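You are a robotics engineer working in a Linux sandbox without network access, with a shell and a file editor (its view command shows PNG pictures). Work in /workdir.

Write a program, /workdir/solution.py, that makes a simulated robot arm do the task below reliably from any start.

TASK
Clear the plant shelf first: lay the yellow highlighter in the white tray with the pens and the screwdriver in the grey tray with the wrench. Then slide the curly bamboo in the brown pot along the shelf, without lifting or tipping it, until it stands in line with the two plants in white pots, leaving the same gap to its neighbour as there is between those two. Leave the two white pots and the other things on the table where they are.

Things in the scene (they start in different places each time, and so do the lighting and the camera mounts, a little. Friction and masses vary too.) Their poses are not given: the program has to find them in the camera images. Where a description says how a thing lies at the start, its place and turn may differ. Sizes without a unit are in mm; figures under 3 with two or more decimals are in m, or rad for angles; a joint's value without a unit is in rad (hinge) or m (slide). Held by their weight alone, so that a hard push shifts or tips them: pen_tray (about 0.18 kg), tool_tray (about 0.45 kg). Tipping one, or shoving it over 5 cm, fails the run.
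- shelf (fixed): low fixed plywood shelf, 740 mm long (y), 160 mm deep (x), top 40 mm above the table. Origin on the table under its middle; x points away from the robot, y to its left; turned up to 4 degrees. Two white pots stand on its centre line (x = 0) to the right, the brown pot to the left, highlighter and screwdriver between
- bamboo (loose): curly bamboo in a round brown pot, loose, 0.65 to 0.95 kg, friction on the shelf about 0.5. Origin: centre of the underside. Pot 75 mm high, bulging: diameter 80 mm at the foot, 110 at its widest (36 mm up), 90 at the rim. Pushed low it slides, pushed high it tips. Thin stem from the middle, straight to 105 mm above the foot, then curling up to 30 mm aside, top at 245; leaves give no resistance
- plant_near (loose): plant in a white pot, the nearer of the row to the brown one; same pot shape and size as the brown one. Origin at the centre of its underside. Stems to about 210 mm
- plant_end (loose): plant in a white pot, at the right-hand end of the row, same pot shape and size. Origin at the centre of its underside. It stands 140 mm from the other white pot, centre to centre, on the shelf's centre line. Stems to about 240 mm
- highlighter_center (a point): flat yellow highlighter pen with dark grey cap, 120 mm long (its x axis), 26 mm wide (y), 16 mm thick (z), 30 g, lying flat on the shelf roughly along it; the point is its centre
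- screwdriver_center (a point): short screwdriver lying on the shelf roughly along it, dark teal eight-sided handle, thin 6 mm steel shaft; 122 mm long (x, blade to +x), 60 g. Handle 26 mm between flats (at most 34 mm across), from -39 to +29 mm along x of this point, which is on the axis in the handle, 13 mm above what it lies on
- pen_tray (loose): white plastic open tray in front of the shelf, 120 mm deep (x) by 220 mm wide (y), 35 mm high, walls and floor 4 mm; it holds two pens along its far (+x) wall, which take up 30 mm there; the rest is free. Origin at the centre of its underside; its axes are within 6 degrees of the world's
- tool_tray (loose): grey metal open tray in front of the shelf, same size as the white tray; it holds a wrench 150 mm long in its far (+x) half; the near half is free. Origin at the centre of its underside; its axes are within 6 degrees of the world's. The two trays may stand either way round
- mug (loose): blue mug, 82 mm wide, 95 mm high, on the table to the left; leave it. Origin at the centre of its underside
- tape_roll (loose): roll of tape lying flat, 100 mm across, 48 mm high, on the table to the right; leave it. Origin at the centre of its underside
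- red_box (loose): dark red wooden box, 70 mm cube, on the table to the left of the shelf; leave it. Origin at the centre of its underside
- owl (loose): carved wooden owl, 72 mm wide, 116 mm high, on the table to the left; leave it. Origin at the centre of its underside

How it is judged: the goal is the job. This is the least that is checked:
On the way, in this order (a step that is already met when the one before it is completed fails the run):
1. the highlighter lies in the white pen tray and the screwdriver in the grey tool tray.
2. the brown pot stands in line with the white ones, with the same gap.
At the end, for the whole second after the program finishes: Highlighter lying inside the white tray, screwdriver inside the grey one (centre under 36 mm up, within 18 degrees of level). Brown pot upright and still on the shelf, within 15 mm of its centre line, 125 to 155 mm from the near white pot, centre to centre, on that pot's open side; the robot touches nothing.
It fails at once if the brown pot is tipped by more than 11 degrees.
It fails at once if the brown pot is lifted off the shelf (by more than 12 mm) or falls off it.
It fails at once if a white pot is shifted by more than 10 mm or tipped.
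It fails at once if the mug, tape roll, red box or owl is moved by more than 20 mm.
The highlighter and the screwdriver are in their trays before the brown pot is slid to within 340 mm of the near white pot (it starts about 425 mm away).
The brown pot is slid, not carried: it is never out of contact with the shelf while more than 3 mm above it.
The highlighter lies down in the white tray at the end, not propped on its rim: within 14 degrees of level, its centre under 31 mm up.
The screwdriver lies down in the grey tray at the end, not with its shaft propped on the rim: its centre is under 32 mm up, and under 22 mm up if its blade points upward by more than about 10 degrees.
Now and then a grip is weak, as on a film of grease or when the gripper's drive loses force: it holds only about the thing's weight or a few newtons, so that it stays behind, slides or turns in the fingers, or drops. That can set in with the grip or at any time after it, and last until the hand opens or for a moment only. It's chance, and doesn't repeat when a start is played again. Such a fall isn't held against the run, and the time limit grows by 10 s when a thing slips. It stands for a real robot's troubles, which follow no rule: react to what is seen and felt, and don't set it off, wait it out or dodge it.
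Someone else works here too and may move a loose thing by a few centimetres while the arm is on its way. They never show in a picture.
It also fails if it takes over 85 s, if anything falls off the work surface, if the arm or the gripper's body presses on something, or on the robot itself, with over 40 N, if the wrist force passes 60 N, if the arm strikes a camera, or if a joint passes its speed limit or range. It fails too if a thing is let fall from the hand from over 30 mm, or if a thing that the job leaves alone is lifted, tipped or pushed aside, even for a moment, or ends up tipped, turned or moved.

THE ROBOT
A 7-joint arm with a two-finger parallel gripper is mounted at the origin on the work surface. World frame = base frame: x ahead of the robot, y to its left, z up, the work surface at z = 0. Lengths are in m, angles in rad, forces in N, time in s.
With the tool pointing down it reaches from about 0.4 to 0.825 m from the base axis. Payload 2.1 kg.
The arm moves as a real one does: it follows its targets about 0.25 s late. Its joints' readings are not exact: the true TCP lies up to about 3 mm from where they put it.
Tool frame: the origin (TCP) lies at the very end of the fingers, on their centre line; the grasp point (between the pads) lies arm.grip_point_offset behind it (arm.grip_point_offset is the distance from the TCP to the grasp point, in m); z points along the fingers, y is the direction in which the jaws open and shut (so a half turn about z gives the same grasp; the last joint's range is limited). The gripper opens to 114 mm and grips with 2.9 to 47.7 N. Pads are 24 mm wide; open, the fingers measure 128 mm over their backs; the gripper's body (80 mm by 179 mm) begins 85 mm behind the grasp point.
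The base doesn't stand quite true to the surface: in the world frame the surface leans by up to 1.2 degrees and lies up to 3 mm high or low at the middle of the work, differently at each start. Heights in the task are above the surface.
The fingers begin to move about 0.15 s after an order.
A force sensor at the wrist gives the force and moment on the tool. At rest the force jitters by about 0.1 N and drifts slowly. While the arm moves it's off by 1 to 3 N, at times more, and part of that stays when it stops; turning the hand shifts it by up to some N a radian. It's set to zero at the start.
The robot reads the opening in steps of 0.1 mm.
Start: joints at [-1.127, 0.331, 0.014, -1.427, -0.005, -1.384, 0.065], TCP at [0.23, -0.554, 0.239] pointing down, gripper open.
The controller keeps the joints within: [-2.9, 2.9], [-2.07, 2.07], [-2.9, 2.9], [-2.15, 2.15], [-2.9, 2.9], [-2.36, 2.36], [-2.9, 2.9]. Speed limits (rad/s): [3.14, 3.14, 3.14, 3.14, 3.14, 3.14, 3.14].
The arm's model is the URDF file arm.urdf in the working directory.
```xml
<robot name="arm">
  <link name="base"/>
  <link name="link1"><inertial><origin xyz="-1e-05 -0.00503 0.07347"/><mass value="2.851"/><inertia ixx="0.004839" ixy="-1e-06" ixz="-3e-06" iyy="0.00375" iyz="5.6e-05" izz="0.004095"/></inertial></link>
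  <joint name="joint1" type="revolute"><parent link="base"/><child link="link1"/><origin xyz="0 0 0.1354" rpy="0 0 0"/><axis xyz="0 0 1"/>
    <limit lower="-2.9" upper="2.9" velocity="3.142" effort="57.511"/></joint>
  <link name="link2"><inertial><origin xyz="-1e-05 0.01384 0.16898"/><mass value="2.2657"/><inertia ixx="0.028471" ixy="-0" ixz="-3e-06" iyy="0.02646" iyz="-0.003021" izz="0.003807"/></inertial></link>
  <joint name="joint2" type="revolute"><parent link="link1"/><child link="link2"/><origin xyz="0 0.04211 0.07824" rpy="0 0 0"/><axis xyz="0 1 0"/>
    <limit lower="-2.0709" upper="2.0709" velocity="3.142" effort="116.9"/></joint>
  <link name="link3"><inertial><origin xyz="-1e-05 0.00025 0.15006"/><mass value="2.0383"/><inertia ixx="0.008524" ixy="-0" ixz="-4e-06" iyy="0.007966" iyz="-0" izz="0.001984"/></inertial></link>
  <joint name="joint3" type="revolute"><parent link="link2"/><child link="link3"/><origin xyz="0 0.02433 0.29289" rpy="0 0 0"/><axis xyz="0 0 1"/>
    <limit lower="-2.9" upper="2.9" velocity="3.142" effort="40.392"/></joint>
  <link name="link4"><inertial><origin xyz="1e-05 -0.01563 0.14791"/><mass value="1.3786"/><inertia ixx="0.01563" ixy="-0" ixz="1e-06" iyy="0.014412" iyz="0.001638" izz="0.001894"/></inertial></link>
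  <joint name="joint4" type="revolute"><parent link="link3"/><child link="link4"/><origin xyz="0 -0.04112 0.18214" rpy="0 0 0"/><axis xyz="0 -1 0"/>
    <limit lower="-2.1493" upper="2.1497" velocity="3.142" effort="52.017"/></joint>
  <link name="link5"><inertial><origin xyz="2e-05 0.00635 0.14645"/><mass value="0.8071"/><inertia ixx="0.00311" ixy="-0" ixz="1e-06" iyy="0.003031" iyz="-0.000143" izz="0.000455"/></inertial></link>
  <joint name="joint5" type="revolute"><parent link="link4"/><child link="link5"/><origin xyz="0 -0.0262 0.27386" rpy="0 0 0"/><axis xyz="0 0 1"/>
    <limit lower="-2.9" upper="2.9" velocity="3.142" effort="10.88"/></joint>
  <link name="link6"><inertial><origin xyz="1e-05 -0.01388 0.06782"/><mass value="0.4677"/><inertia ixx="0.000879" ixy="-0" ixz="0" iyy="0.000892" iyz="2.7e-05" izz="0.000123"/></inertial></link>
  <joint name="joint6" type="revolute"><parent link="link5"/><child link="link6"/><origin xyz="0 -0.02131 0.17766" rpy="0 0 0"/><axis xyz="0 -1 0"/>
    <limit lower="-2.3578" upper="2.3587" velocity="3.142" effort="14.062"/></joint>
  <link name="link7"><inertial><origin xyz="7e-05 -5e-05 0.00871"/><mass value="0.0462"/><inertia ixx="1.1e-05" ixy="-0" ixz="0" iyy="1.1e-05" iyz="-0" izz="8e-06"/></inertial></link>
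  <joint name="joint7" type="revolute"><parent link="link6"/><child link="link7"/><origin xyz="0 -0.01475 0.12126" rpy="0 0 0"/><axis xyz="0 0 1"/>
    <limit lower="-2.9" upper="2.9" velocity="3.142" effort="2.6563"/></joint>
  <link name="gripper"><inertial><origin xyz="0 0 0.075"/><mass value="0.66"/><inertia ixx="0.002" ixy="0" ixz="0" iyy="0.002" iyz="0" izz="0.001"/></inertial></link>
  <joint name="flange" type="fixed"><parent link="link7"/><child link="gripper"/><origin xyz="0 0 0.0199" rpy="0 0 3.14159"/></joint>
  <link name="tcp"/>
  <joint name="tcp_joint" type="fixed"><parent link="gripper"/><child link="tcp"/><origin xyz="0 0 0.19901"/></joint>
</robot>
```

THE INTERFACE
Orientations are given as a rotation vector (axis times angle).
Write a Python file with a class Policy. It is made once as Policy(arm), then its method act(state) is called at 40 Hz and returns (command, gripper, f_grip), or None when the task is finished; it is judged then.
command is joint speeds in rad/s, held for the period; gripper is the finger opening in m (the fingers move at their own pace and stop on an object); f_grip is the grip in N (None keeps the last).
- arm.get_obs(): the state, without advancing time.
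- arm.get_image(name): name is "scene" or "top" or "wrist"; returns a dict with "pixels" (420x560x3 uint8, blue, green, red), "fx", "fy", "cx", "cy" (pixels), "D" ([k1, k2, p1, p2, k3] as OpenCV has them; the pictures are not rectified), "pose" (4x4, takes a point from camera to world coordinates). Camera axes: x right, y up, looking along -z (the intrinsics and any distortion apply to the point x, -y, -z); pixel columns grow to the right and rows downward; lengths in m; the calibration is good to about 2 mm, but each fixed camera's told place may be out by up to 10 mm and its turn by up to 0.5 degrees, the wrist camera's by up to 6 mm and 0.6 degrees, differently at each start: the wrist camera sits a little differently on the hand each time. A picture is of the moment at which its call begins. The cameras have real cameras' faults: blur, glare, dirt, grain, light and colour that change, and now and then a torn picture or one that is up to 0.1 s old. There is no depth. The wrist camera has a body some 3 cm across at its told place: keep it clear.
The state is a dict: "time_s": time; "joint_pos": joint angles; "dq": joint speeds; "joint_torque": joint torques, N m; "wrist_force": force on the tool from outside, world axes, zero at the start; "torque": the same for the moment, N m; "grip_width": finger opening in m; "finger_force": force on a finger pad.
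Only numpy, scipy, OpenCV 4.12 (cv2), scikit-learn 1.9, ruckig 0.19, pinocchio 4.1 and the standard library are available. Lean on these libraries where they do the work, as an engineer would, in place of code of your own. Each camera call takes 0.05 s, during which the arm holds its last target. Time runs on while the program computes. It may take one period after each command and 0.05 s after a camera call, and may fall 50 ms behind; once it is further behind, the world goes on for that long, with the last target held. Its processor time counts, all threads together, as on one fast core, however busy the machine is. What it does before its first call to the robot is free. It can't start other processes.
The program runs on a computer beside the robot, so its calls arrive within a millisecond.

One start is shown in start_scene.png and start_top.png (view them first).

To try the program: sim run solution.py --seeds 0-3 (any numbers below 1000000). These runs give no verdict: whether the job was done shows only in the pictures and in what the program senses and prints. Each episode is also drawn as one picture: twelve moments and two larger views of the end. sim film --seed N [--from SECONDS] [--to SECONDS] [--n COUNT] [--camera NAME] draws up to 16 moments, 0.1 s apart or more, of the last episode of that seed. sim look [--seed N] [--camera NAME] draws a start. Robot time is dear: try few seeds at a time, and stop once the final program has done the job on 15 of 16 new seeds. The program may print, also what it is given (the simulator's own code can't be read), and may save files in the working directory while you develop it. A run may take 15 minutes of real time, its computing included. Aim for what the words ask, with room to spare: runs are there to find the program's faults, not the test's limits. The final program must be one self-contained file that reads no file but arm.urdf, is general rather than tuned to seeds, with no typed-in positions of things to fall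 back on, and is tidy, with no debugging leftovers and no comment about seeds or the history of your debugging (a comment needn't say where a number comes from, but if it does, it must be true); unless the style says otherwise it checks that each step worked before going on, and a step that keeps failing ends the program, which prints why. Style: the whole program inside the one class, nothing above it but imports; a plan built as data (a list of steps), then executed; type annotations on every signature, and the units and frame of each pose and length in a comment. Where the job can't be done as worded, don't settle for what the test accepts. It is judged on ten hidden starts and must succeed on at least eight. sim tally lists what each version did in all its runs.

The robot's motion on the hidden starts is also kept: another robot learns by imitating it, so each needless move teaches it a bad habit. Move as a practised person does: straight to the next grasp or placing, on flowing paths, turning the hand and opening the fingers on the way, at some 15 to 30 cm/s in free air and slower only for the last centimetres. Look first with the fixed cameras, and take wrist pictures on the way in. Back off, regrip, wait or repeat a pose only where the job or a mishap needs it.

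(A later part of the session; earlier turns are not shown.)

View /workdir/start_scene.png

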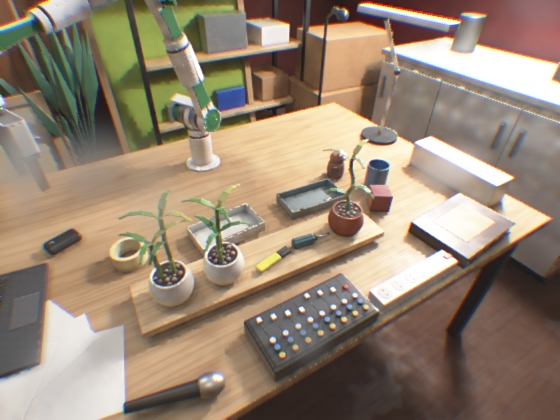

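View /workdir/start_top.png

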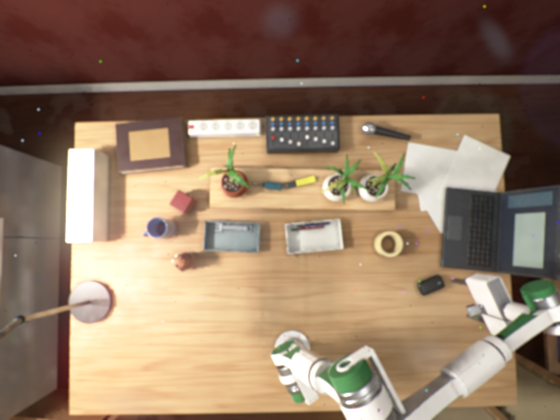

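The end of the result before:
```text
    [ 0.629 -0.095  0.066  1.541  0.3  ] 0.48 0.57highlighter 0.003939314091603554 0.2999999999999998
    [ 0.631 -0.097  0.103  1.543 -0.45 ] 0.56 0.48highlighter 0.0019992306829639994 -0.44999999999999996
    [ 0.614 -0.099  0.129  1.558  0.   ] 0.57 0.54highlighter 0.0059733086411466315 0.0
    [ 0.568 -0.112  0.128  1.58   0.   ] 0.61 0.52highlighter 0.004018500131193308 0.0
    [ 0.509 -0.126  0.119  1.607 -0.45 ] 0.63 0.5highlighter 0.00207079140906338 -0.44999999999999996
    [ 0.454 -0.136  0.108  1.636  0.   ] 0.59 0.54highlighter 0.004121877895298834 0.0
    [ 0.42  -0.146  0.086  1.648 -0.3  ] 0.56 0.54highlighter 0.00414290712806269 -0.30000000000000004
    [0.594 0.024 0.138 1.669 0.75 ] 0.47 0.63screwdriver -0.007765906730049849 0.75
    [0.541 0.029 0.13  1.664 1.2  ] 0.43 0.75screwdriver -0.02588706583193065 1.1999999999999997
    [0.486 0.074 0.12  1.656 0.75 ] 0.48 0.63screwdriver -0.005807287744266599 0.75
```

```bash
cd /workdir; python - <<'E'
from ed import edit
s=open('solution.py').read()
a=s.index('    def track_in_hand');b=s.index('    def find_anywhere')
edit([(s[a:b],'''    def track_in_hand(self, view: View) -> None:
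        """Measures how far the held item has slid and swung, from the area that its colour covers."""
        hold, hand, cell, half = self.hold, self.hand_pose(view.tcp), 0.0015, 54  # cell in m, half in cells
        part, back = self.parts[hold.item][0], self.heading(hand[3] + np.pi / 2)
        centre = hand[:3] + [0, 0, hold.rise]
        steps = np.rint((0.006 + 0.024 * np.abs(back)) / cell).astype(int)
        tint = self.log_colours(view, self.rectify(view, centre, half + steps, cell)) @ np.float32(part.tint)
        around, own = np.nanpercentile(tint, [50, 98])
        evidence = np.nan_to_num(np.clip((tint - around) / (own - around + 1e-3) - 0.5, -0.3, 0.3))
        fits = []
        for pitch in np.linspace(-1.5, 1.5, 21):
            pose = np.r_[centre, hand[3] + hold.facing * np.pi / 2, pitch]
            corners = (self.outline(part, pose, view.eye, centre[2])[0] - centre[:2]) / cell + half
            area = cv2.fillConvexPoly(np.zeros((2 * half + 1,) * 2, np.float32), np.int32(16 * corners), 1, shift=4)
            _, score, _, spot = cv2.minMaxLoc(cv2.matchTemplate(np.float32(evidence), area, cv2.TM_CCORR))
            fits.append((score * (1.08 if abs(pitch) < 0.01 else 1), float((spot - steps) @ back * cell), pitch))
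        hold.sightings.append(max(fits)[1:])
        hold.slide, hold.pitch = np.median(hold.sightings[-3:], axis=0)

'''),
('''        logs = np.log(patch[..., :3] + 4 + 0.08 * view.pixels[::16, ::16, :3].mean(dtype=np.float32))
        logs[patch[..., 3] < 250] = np.nan
''',''),
('patch = self.rectify(view, centre, border + steps, cell)','logs = self.log_colours(view, self.rectify(view, centre, border + steps, cell))'),
('''    @staticmethod
    def outline(''','''    @staticmethod
    def log_colours(view: View, patch: np.ndarray) -> np.ndarray:
        """Log blue, green and red of a rectified patch, floored against grain; NaN where it is hidden."""
        logs = np.log(patch[..., :3] + 4 + 0.08 * view.pixels[::16, ::16, :3].mean(dtype=np.float32))
        logs[patch[..., 3] < 250] = np.nan
        return logs

    @staticmethod
    def outline('''),
('''pitch in the world
''','''pitch in the world
        sightings: list[tuple[float, float]] = field(default_factory=lambda: [(0.0, 0.0)] * 2)  # slide, pitch
'''),
('import dataclass','import dataclass, field'),
])
E
sed -i 's/print(n,P.hold.slide,P.hold.pitch)/print(n,np.array(P.hold.sightings[-1]))/' t3.py; python t3.py
sed -i 's/np.array(\[h.slide,h.pitch,h.rise/np.array([*h.sightings[-1],h.rise/' dbg.txt
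cat solution.py dbg.txt > dev.py; sim run dev.py --seeds 1-4; python lag.py 4
```

```text
highlighter [-0.001 -0.75 ]
highlighter [-0.001 -0.75 ]
highlighter [-0.001 -0.75 ]
highlighter [-0.001 -0.75 ]
highlighter [0.005 0.   ]
highlighter [-0.001 -0.75 ]
highlighter [ 0.   -0.75]
screwdriver [0.005 0.   ]
screwdriver [0.002 0.45 ]
screwdriver [0.002 0.45 ]
seed 1: ran (26.47 s, 0.15 s of it while the program computed)
  peaks (forces smoothed over 0.04 s; joint_speed as a share of its limit): {'wrist_N': 13.15, 'joint_speed': 0.33}
  printed:
    The bamboo stands 5.2 mm from its place.
    The shelf is cleared and the bamboo is in line.
    data/r_1799225240.841_7712.pkl
seed 2: ran (27.7 s, 0.15 s of it while the program computed)
  peaks (forces smoothed over 0.04 s; joint_speed as a share of its limit): {'wrist_N': 15.16, 'joint_speed': 0.36}
  printed:
    The bamboo stands 1.9 mm from its place.
    The shelf is cleared and the bamboo is in line.
    data/r_1799225238.828_7709.pkl
seed 3: ran (26.51 s, 0.23 s of it while the program computed)
  peaks (forces smoothed over 0.04 s; joint_speed as a share of its limit): {'wrist_N': 15.86, 'joint_speed': 0.33}
  printed:
    The bamboo stands 2.7 mm from its place.
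    The shelf is cleared and the bamboo is in line.
    data/r_1799225236.109_7714.pkl
seed 4: ran (26.27 s, 0.15 s of it while the program computed)
  peaks (forces smoothed over 0.04 s; joint_speed as a share of its limit): {'wrist_N': 19.13, 'joint_speed': 0.35}
  printed:
    The bamboo stands 2.1 mm from its place.
    The shelf is cleared and the bamboo is in line.
    data/r_1799225237.556_7710.pkl
seed 1 drawn, picture: /workdir/pics/film_18_1.png
seed 2 drawn, picture: /workdir/pics/film_18_2.png
seed 3 drawn, picture: /workdir/pics/film_18_3.png
seed 4 drawn, picture: /workdir/pics/film_18_4.png
4 run
[0.0966 0.1091 0.0389] off [ 0.0005 -0.0008 -0.     -0.0003  0.0004  0.0005  0.0004] sd [0.0018 0.0018 0.0013 0.0019 0.0008 0.0025 0.0025] first [ 0.0015  0.0038  0.0034 -0.0045  0.0004  0.0037  0.0028]
[0.1203 0.0843 0.042 ] off [ 0.0007 -0.0009 -0.0002 -0.0003  0.0005  0.0004  0.0005] sd [0.0018 0.0019 0.0016 0.0019 0.0013 0.0035 0.0025] first [-0.0013  0.0037  0.0031 -0.0044  0.0049  0.0005 -0.0011]
[0.1002 0.1028 0.0412] off [ 0.0003 -0.0006 -0.0001 -0.0002  0.0005  0.0005  0.0003] sd [0.0014 0.0017 0.0013 0.0018 0.0011 0.0032 0.0028] first [ 0.0017  0.0038  0.0034 -0.0003  0.005   0.0005  0.0016]
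[0.1098 0.096  0.0385] off [ 0.0006 -0.0009 -0.0001 -0.0004  0.0005  0.0003  0.0002] sd [0.002  0.002  0.0019 0.002  0.0013 0.0035 0.0033] first [-0.0011 -0.0004  0.003  -0.0045  0.0049  0.0037 -0.0001]
```

```bash
cd /workdir; cat > t4.py <<'E'
import sys,pickle,glob,numpy as np,cv2
from solution import Policy
from t1 import draw
P=Policy(None);out=[]
for f in sorted(glob.glob('data/r_*'))[-4:]:
  R=pickle.load(open(f,'rb'));H=[m for m in R['M'] if m[5]=='hand']
  print([(m[1][0],round(m[2][0]*1000),round(m[2][1],2)) for m in H])
  for i,n,p,s,se,k in (H[2],H[-2]):
    v=P.View(**{k:x for k,x in R['V'][i].items() if k not in('cam','t','i')});h=P.hand_pose(v.tcp);c=h[:3]+[0,0,p[2]]
    pt=P.rectify(v,c,np.array([58,70]),.0015);t=P.log_colours(v,pt)@np.float32(P.parts[n][0].tint);a,o=np.nanpercentile(t,[50,98])
    e=np.nan_to_num(np.clip((t-a)/(o-a)-.5,-.3,.3));img=v.pixels[...,:3].copy();draw(P,v,{n:np.r_[c,h[3]+p[4]*np.pi/2,0]},img)
    out.append(np.hstack([img[:,130:400],cv2.cvtColor(cv2.resize(np.uint8(128+e*400),(340,420)),8)]))
out.append(out[0]*0)
cv2.imwrite('pics/w.png',np.vstack([np.hstack(out[i:i+3]) for i in (0,3,6)]))
E
python t4.py
```

View /workdir/pics/w.png

```text
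[('h', -5, np.float64(-0.75)), ('h', -5, np.float64(-0.75)), ('h', -5, np.float64(-0.75)), ('h', -4, np.float64(-0.75)), ('h', -4, np.float64(-0.75)), ('h', -4, np.float64(-0.75)), ('s', 1, np.float64(0.0)), ('s', 1, np.float64(0.0)), ('s', 1, np.float64(0.0)), ('s', -3, np.float64(0.0)), ('s', -4, np.float64(0.0))]
[('s', -26, np.float64(1.2)), ('s', -1, np.float64(0.0)), ('s', -1, np.float64(0.0)), ('s', -3, np.float64(0.0)), ('s', -3, np.float64(0.0)), ('s', -3, np.float64(0.0)), ('h', -10, np.float64(-0.9)), ('h', -7, np.float64(-0.75)), ('h', -7, np.float64(-0.75)), ('h', -9, np.float64(-0.9)), ('h', -9, np.float64(-0.9)), ('h', -9, np.float64(-0.9))]
[('s', 0, np.float64(0.0)), ('s', 2, np.float64(0.0)), ('s', 1, np.float64(0.0)), ('s', 1, np.float64(0.0)), ('s', -8, np.float64(0.0)), ('s', -2, np.float64(0.0)), ('s', -2, np.float64(0.0)), ('h', -6, np.float64(-0.75)), ('h', -4, np.float64(-0.75)), ('h', -6, np.float64(-0.9)), ('h', -6, np.float64(-0.9)), ('h', -6, np.float64(-0.9)), ('h', -6, np.float64(-1.05)), ('h', -4, np.float64(-1.05))]
[('s', 4, np.float64(0.0)), ('s', 4, np.float64(0.0)), ('s', 4, np.float64(0.0)), ('s', 3, np.float64(0.0)), ('s', 3, np.float64(0.0)), ('s', 1, np.float64(0.0)), ('s', 2, np.float64(0.0)), ('h', -1, np.float64(-0.75)), ('h', -1, np.float64(-0.6)), ('h', 1, np.float64(-0.6)), ('h', -1, np.float64(-0.75)), ('h', -1, np.float64(-0.75)), ('h', -1, np.float64(-0.75))]
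```

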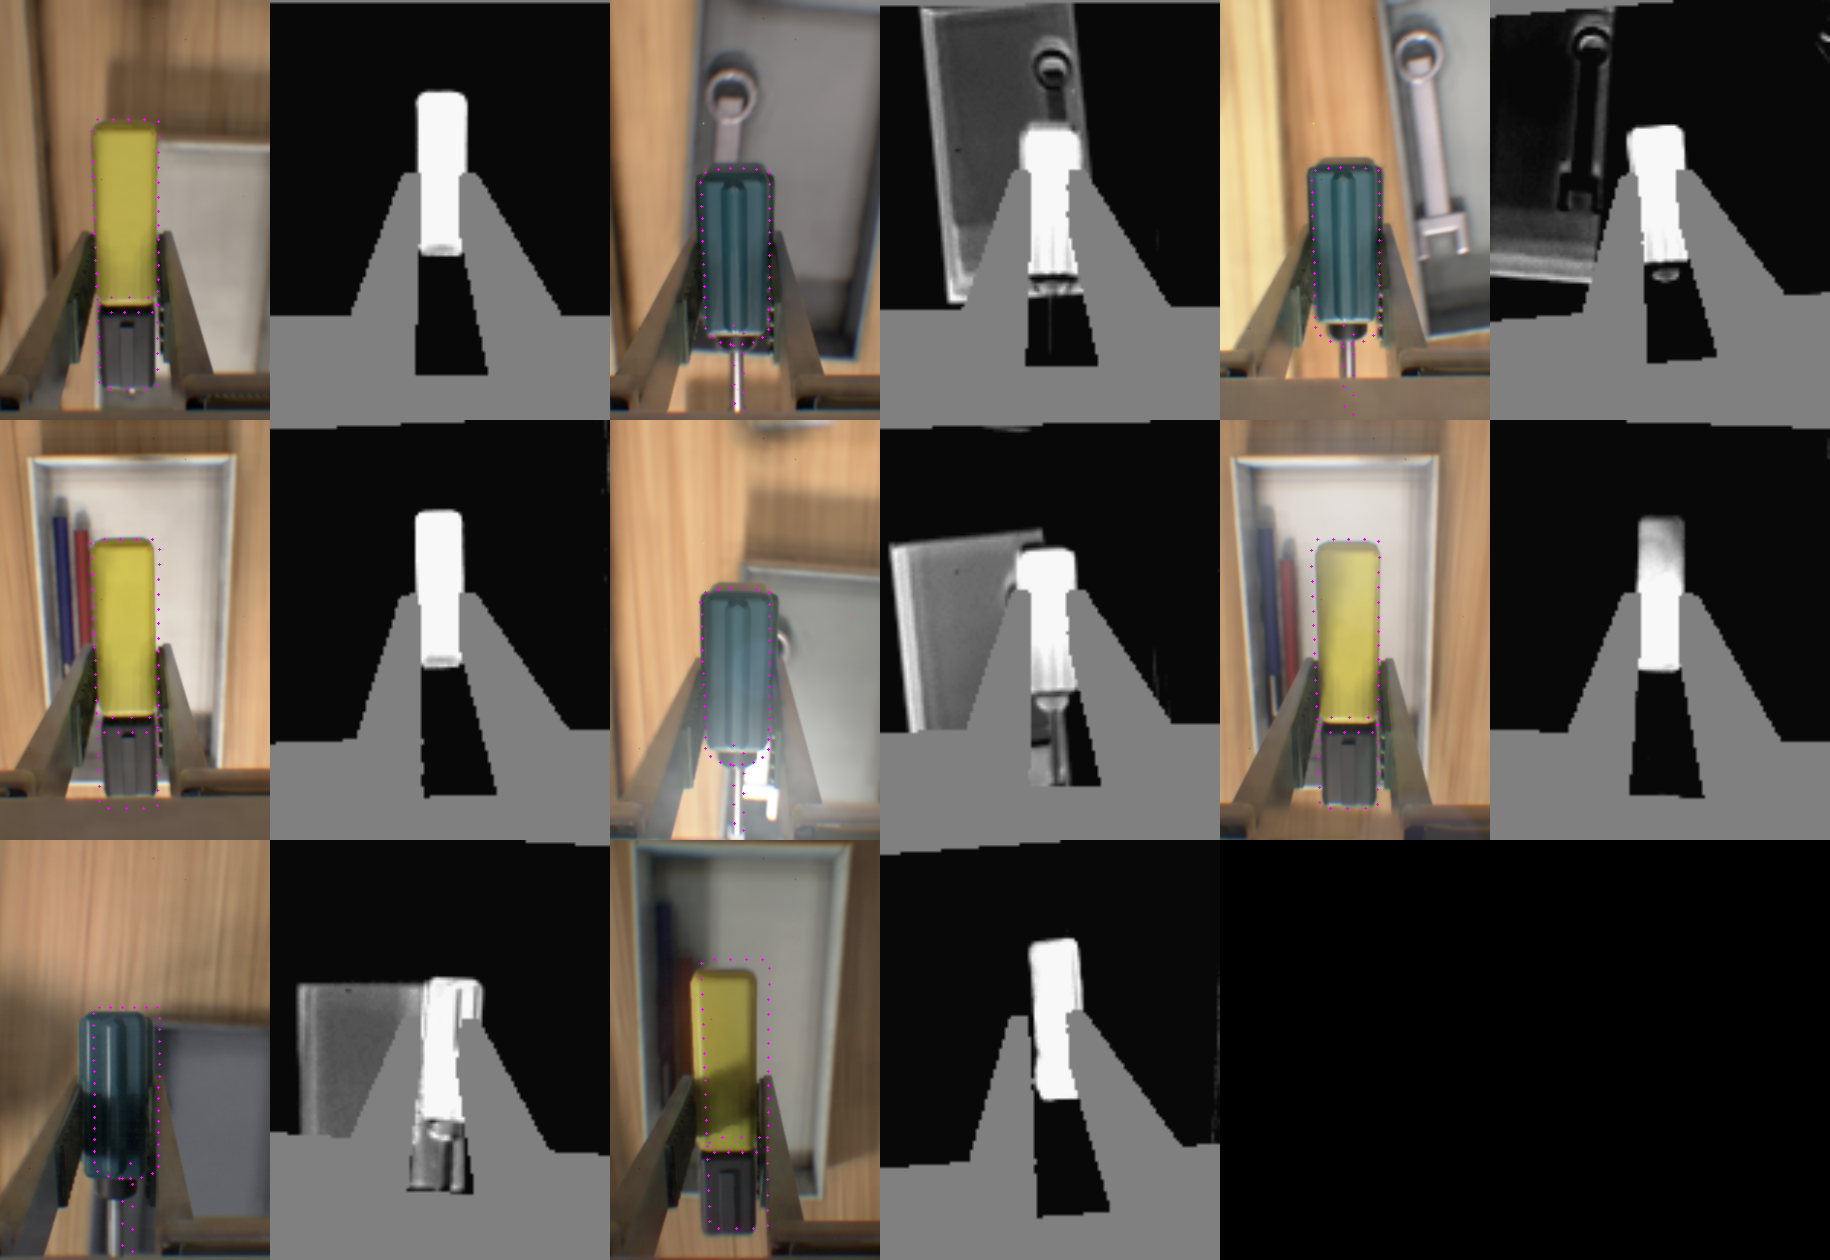

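```bash
cd /workdir; python - <<'E'
from ed import edit
s=open('solution.py').read()
a=s.index('    def track_in_hand');b=s.index('    def find_anywhere')
edit([(s[a:b],'''    def held_area(self, item: str, view: View) -> np.ndarray:
        """Where the held item's colour shows in a wrist picture, at every fourth pixel."""
        small = cv2.blur(view.pixels, (4, 4))[::4, ::4].astype(np.float32)
        tint = self.log_colours(view, small) @ np.float32(self.parts[item][0].tint)
        tint[:, np.abs(4 * np.arange(tint.shape[1]) - view.matrix[0, 2]) > 100] = np.nan
        around, own = np.nanpercentile(tint, [30, 97])
        return tint > around + 0.68 * (own - around)

    def modelled_area(self, view: View, slide: float, pitch: float) -> np.ndarray:
        """What `held_area` would be if the item had slid (m) and swung (rad) so."""
        hold, hand = self.hold, self.hand_pose(view.tcp)
        axes = pin.rpy.rpyToMatrix(0.0, pitch, hand[3] + hold.facing * np.pi / 2)
        points = (self.parts[hold.item][0].points + [hold.facing * slide, 0, 0]) @ axes.T + hand[:3] + [0, 0, hold.rise]
        rays = (points - view.eye) @ view.axes.T @ view.matrix.T
        area = np.zeros(hold.area.shape, np.uint8)
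        cv2.fillConvexPoly(area, cv2.convexHull(np.int32((rays[:, :2] / rays[:, 2:] + hold.offset) / 4 + 0.5)), 1)
        return (area & view.pixels[::4, ::4, 3]) > 0

    def track_in_hand(self, view: View) -> None:
        """Measures how far the held item has slid and swung, if it looks different from when it was gripped."""
        hold, area = self.hold, self.held_area(self.hold.item, view)

        def overlap(other: np.ndarray) -> float:
            return np.count_nonzero(area & other) / max(np.count_nonzero(area | other), 1)

        sighting = (0.0, 0.0)
        if overlap(hold.area) < 0.8:
            best, *shifted = max((overlap(self.modelled_area(view, slide, pitch)), slide, pitch) for slide, pitch
                                 in product(np.linspace(-0.024, 0.024, 9), np.linspace(-1.5, 1.5, 15)))
            if best > overlap(hold.area) + 0.08:
                sighting = tuple(shifted)
        hold.sightings.append(sighting)
        hold.slide, hold.pitch = np.median(hold.sightings[-3:], axis=0)

    def take_hold(self, item: str, lean: float, rise: float) -> None:
        """Notes how a freshly gripped item looks between the fingers; `lean` and `rise` as in Hold."""
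        view = self.look("wrist")
        facing = np.sign(np.sin(self.poses[item][3] - self.planned()[3]))
        self.hold = self.Hold(item, lean, facing, rise, self.held_area(item, view))
        seen, modelled = np.argwhere(self.hold.area), np.argwhere(self.modelled_area(view, 0.0, 0.0))
        if len(seen) and len(modelled):
            self.hold.offset = np.clip(4 * (seen.mean(axis=0) - modelled.mean(axis=0))[::-1], -20, 20)

'''),
('''above the TCP
''','''above the TCP
        area: np.ndarray  # where it showed in the wrist picture when it was gripped
        offset: np.ndarray | float = 0.0  # pixels, from where the camera's told pose puts it to that area
'''),
('''        self.hold = self.Hold(item, hand[4], np.sign(np.sin(self.poses[item][3] - hand[3])), rise)
''','''        self.take_hold(item, hand[4], rise)
'''),
('"""Log blue, green and red of a rectified patch,','"""Log blue, green and red of a patch of a view,'),
('box((-0.060, 0.021), (-0.013, 0.013), (-0.006, 0.007))','box((-0.059, 0.019), (-0.012, 0.012), (-0.004, 0.007))'),
('box((0.021, 0.060), (-0.013, 0.013), (-0.006, 0.007))','box((0.021, 0.059), (-0.012, 0.012), (-0.004, 0.007))'),
('if abs(self.hold.pitch) > 0.2 else','if abs(self.hold.pitch) > self.SWUNG else'),
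('if abs(self.hold.pitch) > 0.2:','if abs(self.hold.pitch) > self.SWUNG:'),
('    POT_TOLERANCE =','    SWUNG = 0.3  # rad, pitch of a held item beyond which it is laid down end first\n    POT_TOLERANCE ='),
])
E
cat > t4.py <<'E'
import sys,pickle,glob,numpy as np,cv2,time
from solution import Policy
P=Policy(None)
for f in sorted(glob.glob('data/r_*'))[-4:]:
  R=pickle.load(open(f,'rb'));H=[m for m in R['M'] if m[5]=='hand'];cur=None;o=[]
  for i,n,p,s,se,k in H:
    v=P.View(**{k:x for k,x in R['V'][i].items() if k not in('cam','t','i')})
    if n!=cur:
        cur=n;P.look=lambda c:v;h=P.hand_pose(v.tcp);P.halt(h);P.poses[n]=np.array([0,0,0,h[3]+1.57,0]);P.take_hold(n,p[3],p[2]);o.append(P.hold.offset.round())
    t=time.process_time();P.track_in_hand(v);a=P.held_area(n,v);o.append((n[0],round(float((a&P.hold.area).sum()/(a|P.hold.area).sum()),2),np.round(P.hold.sightings[-1],3).tolist(),round(time.process_time()-t,3)))
  print(o)
E
python t4.py; python an.py -1 pmg
```

View /workdir/pics/g.png

View /workdir/pics/film_18_3.png

```text
[array([ 1., -5.]), ('h', 1.0, [0.0, 0.0], 0.002), ('h', 1.0, [0.0, 0.0], 0.002), ('h', 0.99, [0.0, 0.0], 0.002), ('h', 0.97, [0.0, 0.0], 0.002), ('h', 0.96, [0.0, 0.0], 0.002), ('h', 0.96, [0.0, 0.0], 0.002), array([ 1., -4.]), ('s', 1.0, [0.0, 0.0], 0.002), ('s', 0.98, [0.0, 0.0], 0.002), ('s', 0.98, [0.0, 0.0], 0.002), ('s', 0.81, [0.0, 0.0], 0.002), ('s', 0.91, [0.0, 0.0], 0.002)]
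[array([  6., -20.]), ('s', 1.0, [0.0, 0.0], 0.002), ('s', 0.3, [0.006, 0.429], 0.007), ('s', 0.3, [0.006, 0.429], 0.007), ('s', 0.32, [0.006, 0.643], 0.007), ('s', 0.31, [0.006, 0.429], 0.007), ('s', 0.29, [0.006, 0.429], 0.007), array([-0., -9.]), ('h', 1.0, [0.0, 0.0], 0.002), ('h', 0.98, [0.0, 0.0], 0.002), ('h', 0.96, [0.0, 0.0], 0.002), ('h', 0.98, [0.0, 0.0], 0.002), ('h', 0.97, [0.0, 0.0], 0.002), ('h', 0.97, [0.0, 0.0], 0.002)]
[array([ 2., -5.]), ('s', 1.0, [0.0, 0.0], 0.002), ('s', 0.95, [0.0, 0.0], 0.002), ('s', 0.96, [0.0, 0.0], 0.002), ('s', 0.88, [0.0, 0.0], 0.002), ('s', 0.92, [0.0, 0.0], 0.002), ('s', 0.87, [0.0, 0.0], 0.002), ('s', 0.85, [0.0, 0.0], 0.002), array([ 3., -7.]), ('h', 1.0, [0.0, 0.0], 0.002), ('h', 0.9, [0.0, 0.0], 0.002), ('h', 0.86, [0.0, 0.0], 0.002), ('h', 0.78, [0.0, 0.0], 0.006), ('h', 0.71, [0.0, -1.071], 0.006), ('h', 0.61, [0.006, -1.286], 0.006), ('h', 0.63, [0.006, -1.286], 0.006)]
[array([-7., 15.]), ('s', 1.0, [0.0, 0.0], 0.002), ('s', 0.79, [0.0, 0.0], 0.007), ('s', 0.79, [0.0, 0.0], 0.007), ('s', 0.79, [0.0, 0.0], 0.006), ('s', 0.79, [0.0, 0.0], 0.007), ('s', 0.69, [0.0, 0.0], 0.006), ('s', 0.69, [0.0, 0.0], 0.006), array([-6.,  2.]), ('h', 1.0, [0.0, 0.0], 0.002), ('h', 0.98, [0.0, 0.0], 0.002), ('h', 0.96, [0.0, 0.0], 0.002), ('h', 0.91, [0.0, 0.0], 0.002), ('h', 0.92, [0.0, 0.0], 0.002), ('h', 0.89, [0.0, 0.0], 0.002)]
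  0.00 survey                           [ 0.232 -0.553  0.236  0.394 -0.001] Fmax [0. 0. 0.] w 0.1136 ff 0.0 cpu 0.228
  0.47 pick/approach/skirt_plants/move/advance [ 0.477 -0.186  0.193  0.204  0.144] Fmax [0.3 0.6 2. ] w 0.066 ff 0.0 cpu 0.011
  2.60 pick/approach/move/advance       [ 0.539 -0.105  0.18   0.161  0.175] Fmax [-2.2  0.7  0.9] w 0.066 ff 0.0 cpu 0.013
  2.95 pick/approach/advance            [ 0.622 -0.086  0.094  0.078  0.198] Fmax [-1.9  0.1  1.1] w 0.066 ff 0.0 cpu 0.014
  3.58 pick/touch/advance               [ 0.621 -0.086  0.04   0.148  0.2  ] Fmax [-0.4  1.1  3.6] w 0.066 ff 1.8 cpu 0.001
  4.78 pick/wait                        [ 0.619 -0.089  0.039  0.151  0.202] Fmax [-6.3  1.2  9.3] w 0.0259 ff 27.2 cpu 0.001
  5.30 lay/withdraw/move/advance        [ 0.618 -0.084  0.045  0.147  0.199] Fmax [-1.9  0.2  5.4] w 0.0259 ff 25.0 cpu 0.001
  5.70 lay/approach/move/advance        [0.415 0.15  0.098 0.067 0.193] Fmax [-2.3 -1.9  0.5] w 0.0259 ff 25.0 cpu 0.034
  7.22 lay/approach/advance             [0.337 0.226 0.052 0.001 0.197] Fmax [-1.7  1.1 -0.6] w 0.0259 ff 25.0 cpu 0.032
  8.10 lay/touch/advance                [0.338 0.223 0.016 0.012 0.199] Fmax [-0.8  0.9  2.2] w 0.0259 ff 25.0 cpu 0.033
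  8.78 lay/wait                         [0.338 0.223 0.014 0.011 0.199] Fmax [-0.8  1.7  9.5] w 0.0288 ff 0.0 cpu 0.001
  9.00 lay/withdraw/move/advance        [0.336 0.228 0.039 0.016 0.202] Fmax [-1.3 -1.3  0.6] w 0.04 ff 0.0 cpu 0.001
  9.53 pick/approach/skirt_plants/move/advance [0.424 0.152 0.133 0.141 0.095] Fmax [-1.1 -0.2  1.9] w 0.066 ff 0.0 cpu 0.013
 10.47 pick/approach/move/advance       [0.506 0.074 0.138 0.207 0.034] Fmax [-2.  -0.8  0.2] w 0.066 ff 0.0 cpu 0.016
 10.95 pick/approach/advance            [0.628 0.058 0.086 0.237 0.001] Fmax [-1.6  0.8  1.2] w 0.066 ff 0.0 cpu 0.02
 11.60 pick/touch/advance               [ 0.633  0.059  0.037  0.244 -0.   ] Fmax [-0.3  0.4  6.8] w 0.066 ff 4.2 cpu 0.001
 12.78 pick/wait                        [ 0.629  0.056  0.037  0.233 -0.001] Fmax [-7.2 -0.5 12.2] w 0.0259 ff 26.9 cpu 0.001
 13.30 lay/withdraw/move/advance        [ 0.631  0.057  0.044  0.237 -0.001] Fmax [-6.3  0.1  9.6] w 0.0259 ff 25.0 cpu 0.001
 13.72 lay/approach/move/advance        [ 0.495 -0.031  0.104  0.052 -0.001] Fmax [1.9 0.3 1.6] w 0.0259 ff 25.0 cpu 0.036
 14.85 lay/approach/advance             [ 0.403 -0.113  0.089 -0.104 -0.   ] Fmax [-2.  -1.7 -0.9] w 0.0259 ff 25.0 cpu 0.032
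 15.62 lay/move/advance                 [ 0.403 -0.106  0.027 -0.076  0.003] Fmax [-1.7 -1.3 -1. ] w 0.026 ff 5.0 cpu 0.001
 16.93 lay/touch/advance                [ 0.403 -0.1    0.006 -0.076  0.004] Fmax [-1.2 -0.7 -0. ] w 0.026 ff 5.0 cpu 0.001
 17.65 lay/wait                         [ 0.402 -0.1    0.006 -0.075  0.007] Fmax [-0.8  0.5 14.8] w 0.0289 ff 6.3 cpu 0.001
 17.88 lay/withdraw/move/advance        [ 0.403 -0.099  0.034 -0.076  0.002] Fmax [-5.3  0.2 12.3] w 0.04 ff 0.0 cpu 0.001
 18.43 slide/skirt_plants/move/advance  [0.446 0.161 0.136 0.01  0.41 ] Fmax [-2.3 -0.9  1.5] w 0.066 ff 0.0 cpu 0.021
 19.95 slide/move/advance               [0.624 0.036 0.064 0.072 0.619] Fmax [-1.3  5.   3.4] w 0.066 ff 1.5 cpu 0.008
 23.48 slide/advance                    [ 0.626 -0.02   0.063  0.068  0.619] Fmax [-1.3  4.7  3.5] w 0.066 ff 1.4 cpu 0.006
 24.30 slide/withdraw/move/advance      [ 0.625 -0.     0.097  0.07   0.622] Fmax [-1.5  4.2  3. ] w 0.066 ff 0.0 cpu 0.001
 24.93                                  [0.625 0.002 0.101 0.071 0.622] Fmax [-0.5  1.1  0.8] w 0.066 ff 0.0 cpu 0.023
[-0.003 -0.001  0.001] {'plant_near': array([-0.008,  0.008]), 'screwdriver': array([-0.004,  0.009]), 'tool_tray': array([0.002, 0.003]), 'highlighter': array([-0.002,  0.007]), 'pen_tray': array([0.   , 0.001])}
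0 0.15 scene loc bamboo [0.624 0.182 0.04  0.    0.   ] 0.38 1.00 tcp [ 0.232 -0.553  0.236]
1 0.30 top loc bamboo [0.606 0.202 0.04  0.    0.   ] 0.49 1.00 tcp [ 0.232 -0.553  0.236]
0 0.15 scene loc plant_near [ 0.647 -0.216  0.04   0.     0.   ] 0.55 1.00 tcp [ 0.232 -0.553  0.236]
1 0.30 top loc plant_near [ 0.631 -0.199  0.04   0.     0.   ] 0.55 1.00 tcp [ 0.232 -0.553  0.236]
0 0.15 scene loc plant_end [ 0.656 -0.352  0.04   0.     0.   ] 0.51 1.00 tcp [ 0.232 -0.553  0.236]
1 0.30 top loc plant_end [ 0.641 -0.338  0.04   0.     0.   ] 0.51 1.00 tcp [ 0.232 -0.553  0.236]
0 0.15 scene loc highlighter [0.636 0.051 0.048 1.815 0.   ] 0.52 1.00 tcp [ 0.232 -0.553  0.236]
1 0.30 top loc highlighter [0.62  0.067 0.048 1.815 0.   ] 0.62 1.00 tcp [ 0.232 -0.553  0.236]
0 0.15 scene loc screwdriver [ 0.625 -0.096  0.053  1.749  0.   ] 0.51 1.00 tcp [ 0.232 -0.553  0.236]
1 0.30 top loc screwdriver [ 0.607 -0.078  0.053  1.693  0.   ] 0.56 1.00 tcp [ 0.232 -0.553  0.236]
0 0.15 scene loc tool_tray [0.353 0.244 0.    0.056 0.   ] 0.63 1.00 tcp [ 0.232 -0.553  0.236]
1 0.30 top loc tool_tray [0.343 0.256 0.    0.014 0.   ] 0.77 1.00 tcp [ 0.232 -0.553  0.236]
0 0.15 scene loc pen_tray [ 0.418 -0.103  0.    -0.098  0.   ] 0.60 1.00 tcp [ 0.232 -0.553  0.236]
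1 0.30 top loc pen_tray [ 0.405 -0.093  0.    -0.084  0.   ] 0.75 1.00 tcp [ 0.232 -0.553  0.236]
2 2.45 wrist loc screwdriver [ 0.623 -0.084  0.053  1.69   0.   ] 0.59 0.81 tcp [ 0.46  -0.214  0.197]
3 2.58 wrist loc screwdriver [ 0.623 -0.089  0.053  1.634  0.   ] 0.53 0.81 tcp [ 0.477 -0.186  0.193]
4 2.80 wrist loc screwdriver [ 0.623 -0.089  0.053  1.69   0.   ] 0.57 0.69 tcp [ 0.51  -0.137  0.188]
5 3.02 wrist loc screwdriver [ 0.621 -0.086  0.053  1.69   0.   ] 0.66 0.54 tcp [ 0.548 -0.099  0.176]
6 3.27 wrist loc screwdriver [ 0.621 -0.088  0.053  1.718  0.   ] 0.60 1.00 tcp [ 0.595 -0.085  0.142]
7 3.52 wrist loc screwdriver [ 0.621 -0.087  0.053  1.718  0.   ] 0.61 1.00 tcp [ 0.617 -0.085  0.104]
8 6.90 wrist loc tool_tray [0.357 0.248 0.    0.003 0.   ] 0.33 0.23 tcp [0.482 0.079 0.108]
8 6.90 wrist hand screwdriver [0.004 0.    0.009 0.2   1.   ] 0.00 0.00 tcp [0.482 0.079 0.108]
9 7.12 wrist loc tool_tray [0.36  0.253 0.    0.003 0.   ] 0.41 0.30 tcp [0.439 0.124 0.102]
9 7.12 wrist hand screwdriver [0.004 0.    0.009 0.2   1.   ] 0.00 0.00 tcp [0.439 0.124 0.102]
10 7.35 wrist loc tool_tray [0.357 0.248 0.    0.003 0.   ] 0.62 0.45 tcp [0.396 0.169 0.095]
10 7.35 wrist hand screwdriver [0.004 0.    0.009 0.2   1.   ] 0.00 0.00 tcp [0.396 0.169 0.095]
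11 7.47 wrist loc tool_tray [0.357 0.249 0.    0.003 0.   ] 0.76 0.48 tcp [0.372 0.193 0.091]
11 7.47 wrist hand screwdriver [0.003 0.    0.009 0.2   1.   ] 0.00 0.00 tcp [0.372 0.193 0.091]
12 7.70 wrist loc tool_tray [ 0.356  0.249  0.    -0.011  0.   ] 0.82 0.59 tcp [0.342 0.22  0.085]
12 7.70 wrist hand screwdriver [0.003 0.    0.009 0.2   1.   ] 0.00 0.00 tcp [0.342 0.22  0.085]
13 7.92 wrist loc tool_tray [ 0.356  0.247  0.    -0.011  0.   ] 0.81 0.61 tcp [0.338 0.224 0.077]
13 7.92 wrist hand screwdriver [0.001 0.    0.009 0.2   1.   ] 0.00 0.00 tcp [0.338 0.224 0.077]
14 8.15 wrist loc tool_tray [0.355 0.247 0.    0.017 0.   ] 0.81 0.59 tcp [0.337 0.226 0.049]
14 8.15 wrist hand screwdriver [0.002 0.    0.009 0.2   1.   ] 0.00 0.00 tcp [0.337 0.226 0.049]
15 9.57 wrist loc screwdriver [0.338 0.223 0.025 1.532 0.   ] 0.31 1.00 tcp [0.337 0.229 0.043]
16 10.70 wrist loc highlighter [0.634 0.057 0.048 1.759 0.   ] 0.51 0.43 tcp [0.46  0.112 0.138]
17 10.93 wrist loc highlighter [0.632 0.057 0.048 1.815 0.   ] 0.49 1.00 tcp [0.506 0.074 0.138]
18 11.05 wrist loc highlighter [0.632 0.058 0.048 1.815 0.   ] 0.46 0.96 tcp [0.539 0.066 0.135]
19 11.28 wrist loc highlighter [0.633 0.059 0.048 1.787 0.   ] 0.53 0.89 tcp [0.592 0.063 0.126]
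20 11.50 wrist loc highlighter [0.633 0.059 0.048 1.815 0.   ] 0.53 1.00 tcp [0.622 0.059 0.104]
21 14.47 wrist loc pen_tray [ 0.417 -0.099  0.    -0.09   0.   ] 0.53 0.34 tcp [0.575 0.017 0.117]
21 14.47 wrist hand highlighter [-0.001 -0.75   0.006  0.     1.   ] 0.00 0.00 tcp [0.575 0.017 0.117]
22 14.70 wrist loc pen_tray [ 0.417 -0.101  0.    -0.104  0.   ] 0.78 0.53 tcp [ 0.524 -0.014  0.109]
22 14.70 wrist hand highlighter [-0.001 -0.6    0.006  0.     1.   ] 0.00 0.00 tcp [ 0.524 -0.014  0.109]
23 14.82 wrist loc pen_tray [ 0.418 -0.101  0.    -0.09   0.   ] 0.75 0.62 tcp [ 0.495 -0.031  0.104]
23 14.82 wrist hand highlighter [ 0.001 -0.6    0.006  0.     1.   ] 0.00 0.00 tcp [ 0.495 -0.031  0.104]
24 15.05 wrist loc pen_tray [ 0.417 -0.104  0.    -0.118  0.   ] 0.69 0.58 tcp [ 0.447 -0.063  0.099]
24 15.05 wrist hand highlighter [-0.001 -0.75   0.006  0.     1.   ] 0.00 0.00 tcp [ 0.447 -0.063  0.099]
25 15.28 wrist loc pen_tray [ 0.418 -0.102  0.    -0.09   0.   ] 0.71 0.81 tcp [ 0.415 -0.099  0.107]
25 15.28 wrist hand highlighter [-0.001 -0.75   0.006  0.     1.   ] 0.00 0.00 tcp [ 0.415 -0.099  0.107]
26 15.50 wrist loc pen_tray [ 0.418 -0.102  0.    -0.076  0.   ] 0.75 0.77 tcp [ 0.404 -0.11   0.105]
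26 15.50 wrist hand highlighter [-0.001 -0.75   0.006  0.     1.   ] 0.00 0.00 tcp [ 0.404 -0.11   0.105]
27 18.48 wrist loc highlighter [ 0.412 -0.099  0.012  1.495  0.   ] 0.53 0.85 tcp [ 0.403 -0.099  0.038]
28 18.52 scene loc bamboo [0.624 0.183 0.04  0.    0.   ] 0.37 1.00 tcp [ 0.401 -0.099  0.047]
29 18.77 scene loc bamboo [0.624 0.182 0.04  0.    0.   ] 0.37 1.00 tcp [ 0.4   -0.099  0.088]
30 19.02 scene loc bamboo [0.624 0.182 0.04  0.    0.   ] 0.38 1.00 tcp [ 0.406 -0.084  0.114]
31 19.27 scene loc bamboo [0.624 0.183 0.04  0.    0.   ] 0.38 1.00 tcp [ 0.416 -0.032  0.124]
32 19.52 scene loc bamboo [0.624 0.181 0.04  0.    0.   ] 0.37 1.00 tcp [0.428 0.039 0.129]
33 19.77 scene loc bamboo [0.625 0.182 0.04  0.    0.   ] 0.38 1.00 tcp [0.438 0.106 0.133]
34 20.02 scene loc bamboo [0.622 0.181 0.04  0.    0.   ] 0.38 1.00 tcp [0.447 0.175 0.137]
35 20.27 scene loc bamboo [0.625 0.182 0.04  0.    0.   ] 0.38 1.00 tcp [0.458 0.239 0.139]
36 20.52 scene loc bamboo [0.624 0.181 0.04  0.    0.   ] 0.38 1.00 tcp [0.49  0.275 0.132]
37 20.77 scene loc bamboo [0.624 0.182 0.04  0.    0.   ] 0.37 1.00 tcp [0.549 0.283 0.123]
38 21.02 scene loc bamboo [0.619 0.182 0.04  0.    0.   ] 0.37 1.00 tcp [0.598 0.278 0.108]
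39 21.70 scene loc bamboo [0.617 0.184 0.04  0.    0.   ] 0.37 1.00 tcp [0.613 0.25  0.065]
40 21.93 scene loc bamboo [0.623 0.173 0.04  0.    0.   ] 0.36 1.00 tcp [0.613 0.236 0.065]
41 22.18 scene loc bamboo [0.628 0.146 0.04  0.    0.   ] 0.39 1.00 tcp [0.616 0.208 0.065]
42 22.43 scene loc bamboo [0.63  0.115 0.04  0.    0.   ] 0.39 1.00 tcp [0.618 0.176 0.065]
43 22.68 scene loc bamboo [0.633 0.082 0.04  0.    0.   ] 0.40 1.00 tcp [0.62  0.143 0.065]
44 22.93 scene loc bamboo [0.633 0.051 0.04  0.    0.   ] 0.39 1.00 tcp [0.621 0.111 0.065]
45 23.18 scene loc bamboo [0.636 0.017 0.04  0.    0.   ] 0.39 1.00 tcp [0.622 0.078 0.064]
46 23.43 scene loc bamboo [ 0.636 -0.014  0.04   0.     0.   ] 0.38 1.00 tcp [0.623 0.046 0.064]
47 23.68 scene loc bamboo [ 0.635 -0.046  0.04   0.     0.   ] 0.39 1.00 tcp [0.624 0.013 0.064]
48 23.93 scene loc bamboo [ 0.635 -0.065  0.04   0.     0.   ] 0.40 1.00 tcp [ 0.625 -0.011  0.064]
49 24.18 scene loc bamboo [ 0.638 -0.077  0.04   0.     0.   ] 0.40 1.00 tcp [ 0.625 -0.018  0.063]
50 25.07 scene loc bamboo [ 0.637 -0.075  0.04   0.     0.   ] 0.38 1.00 tcp [0.625 0.002 0.101]
```

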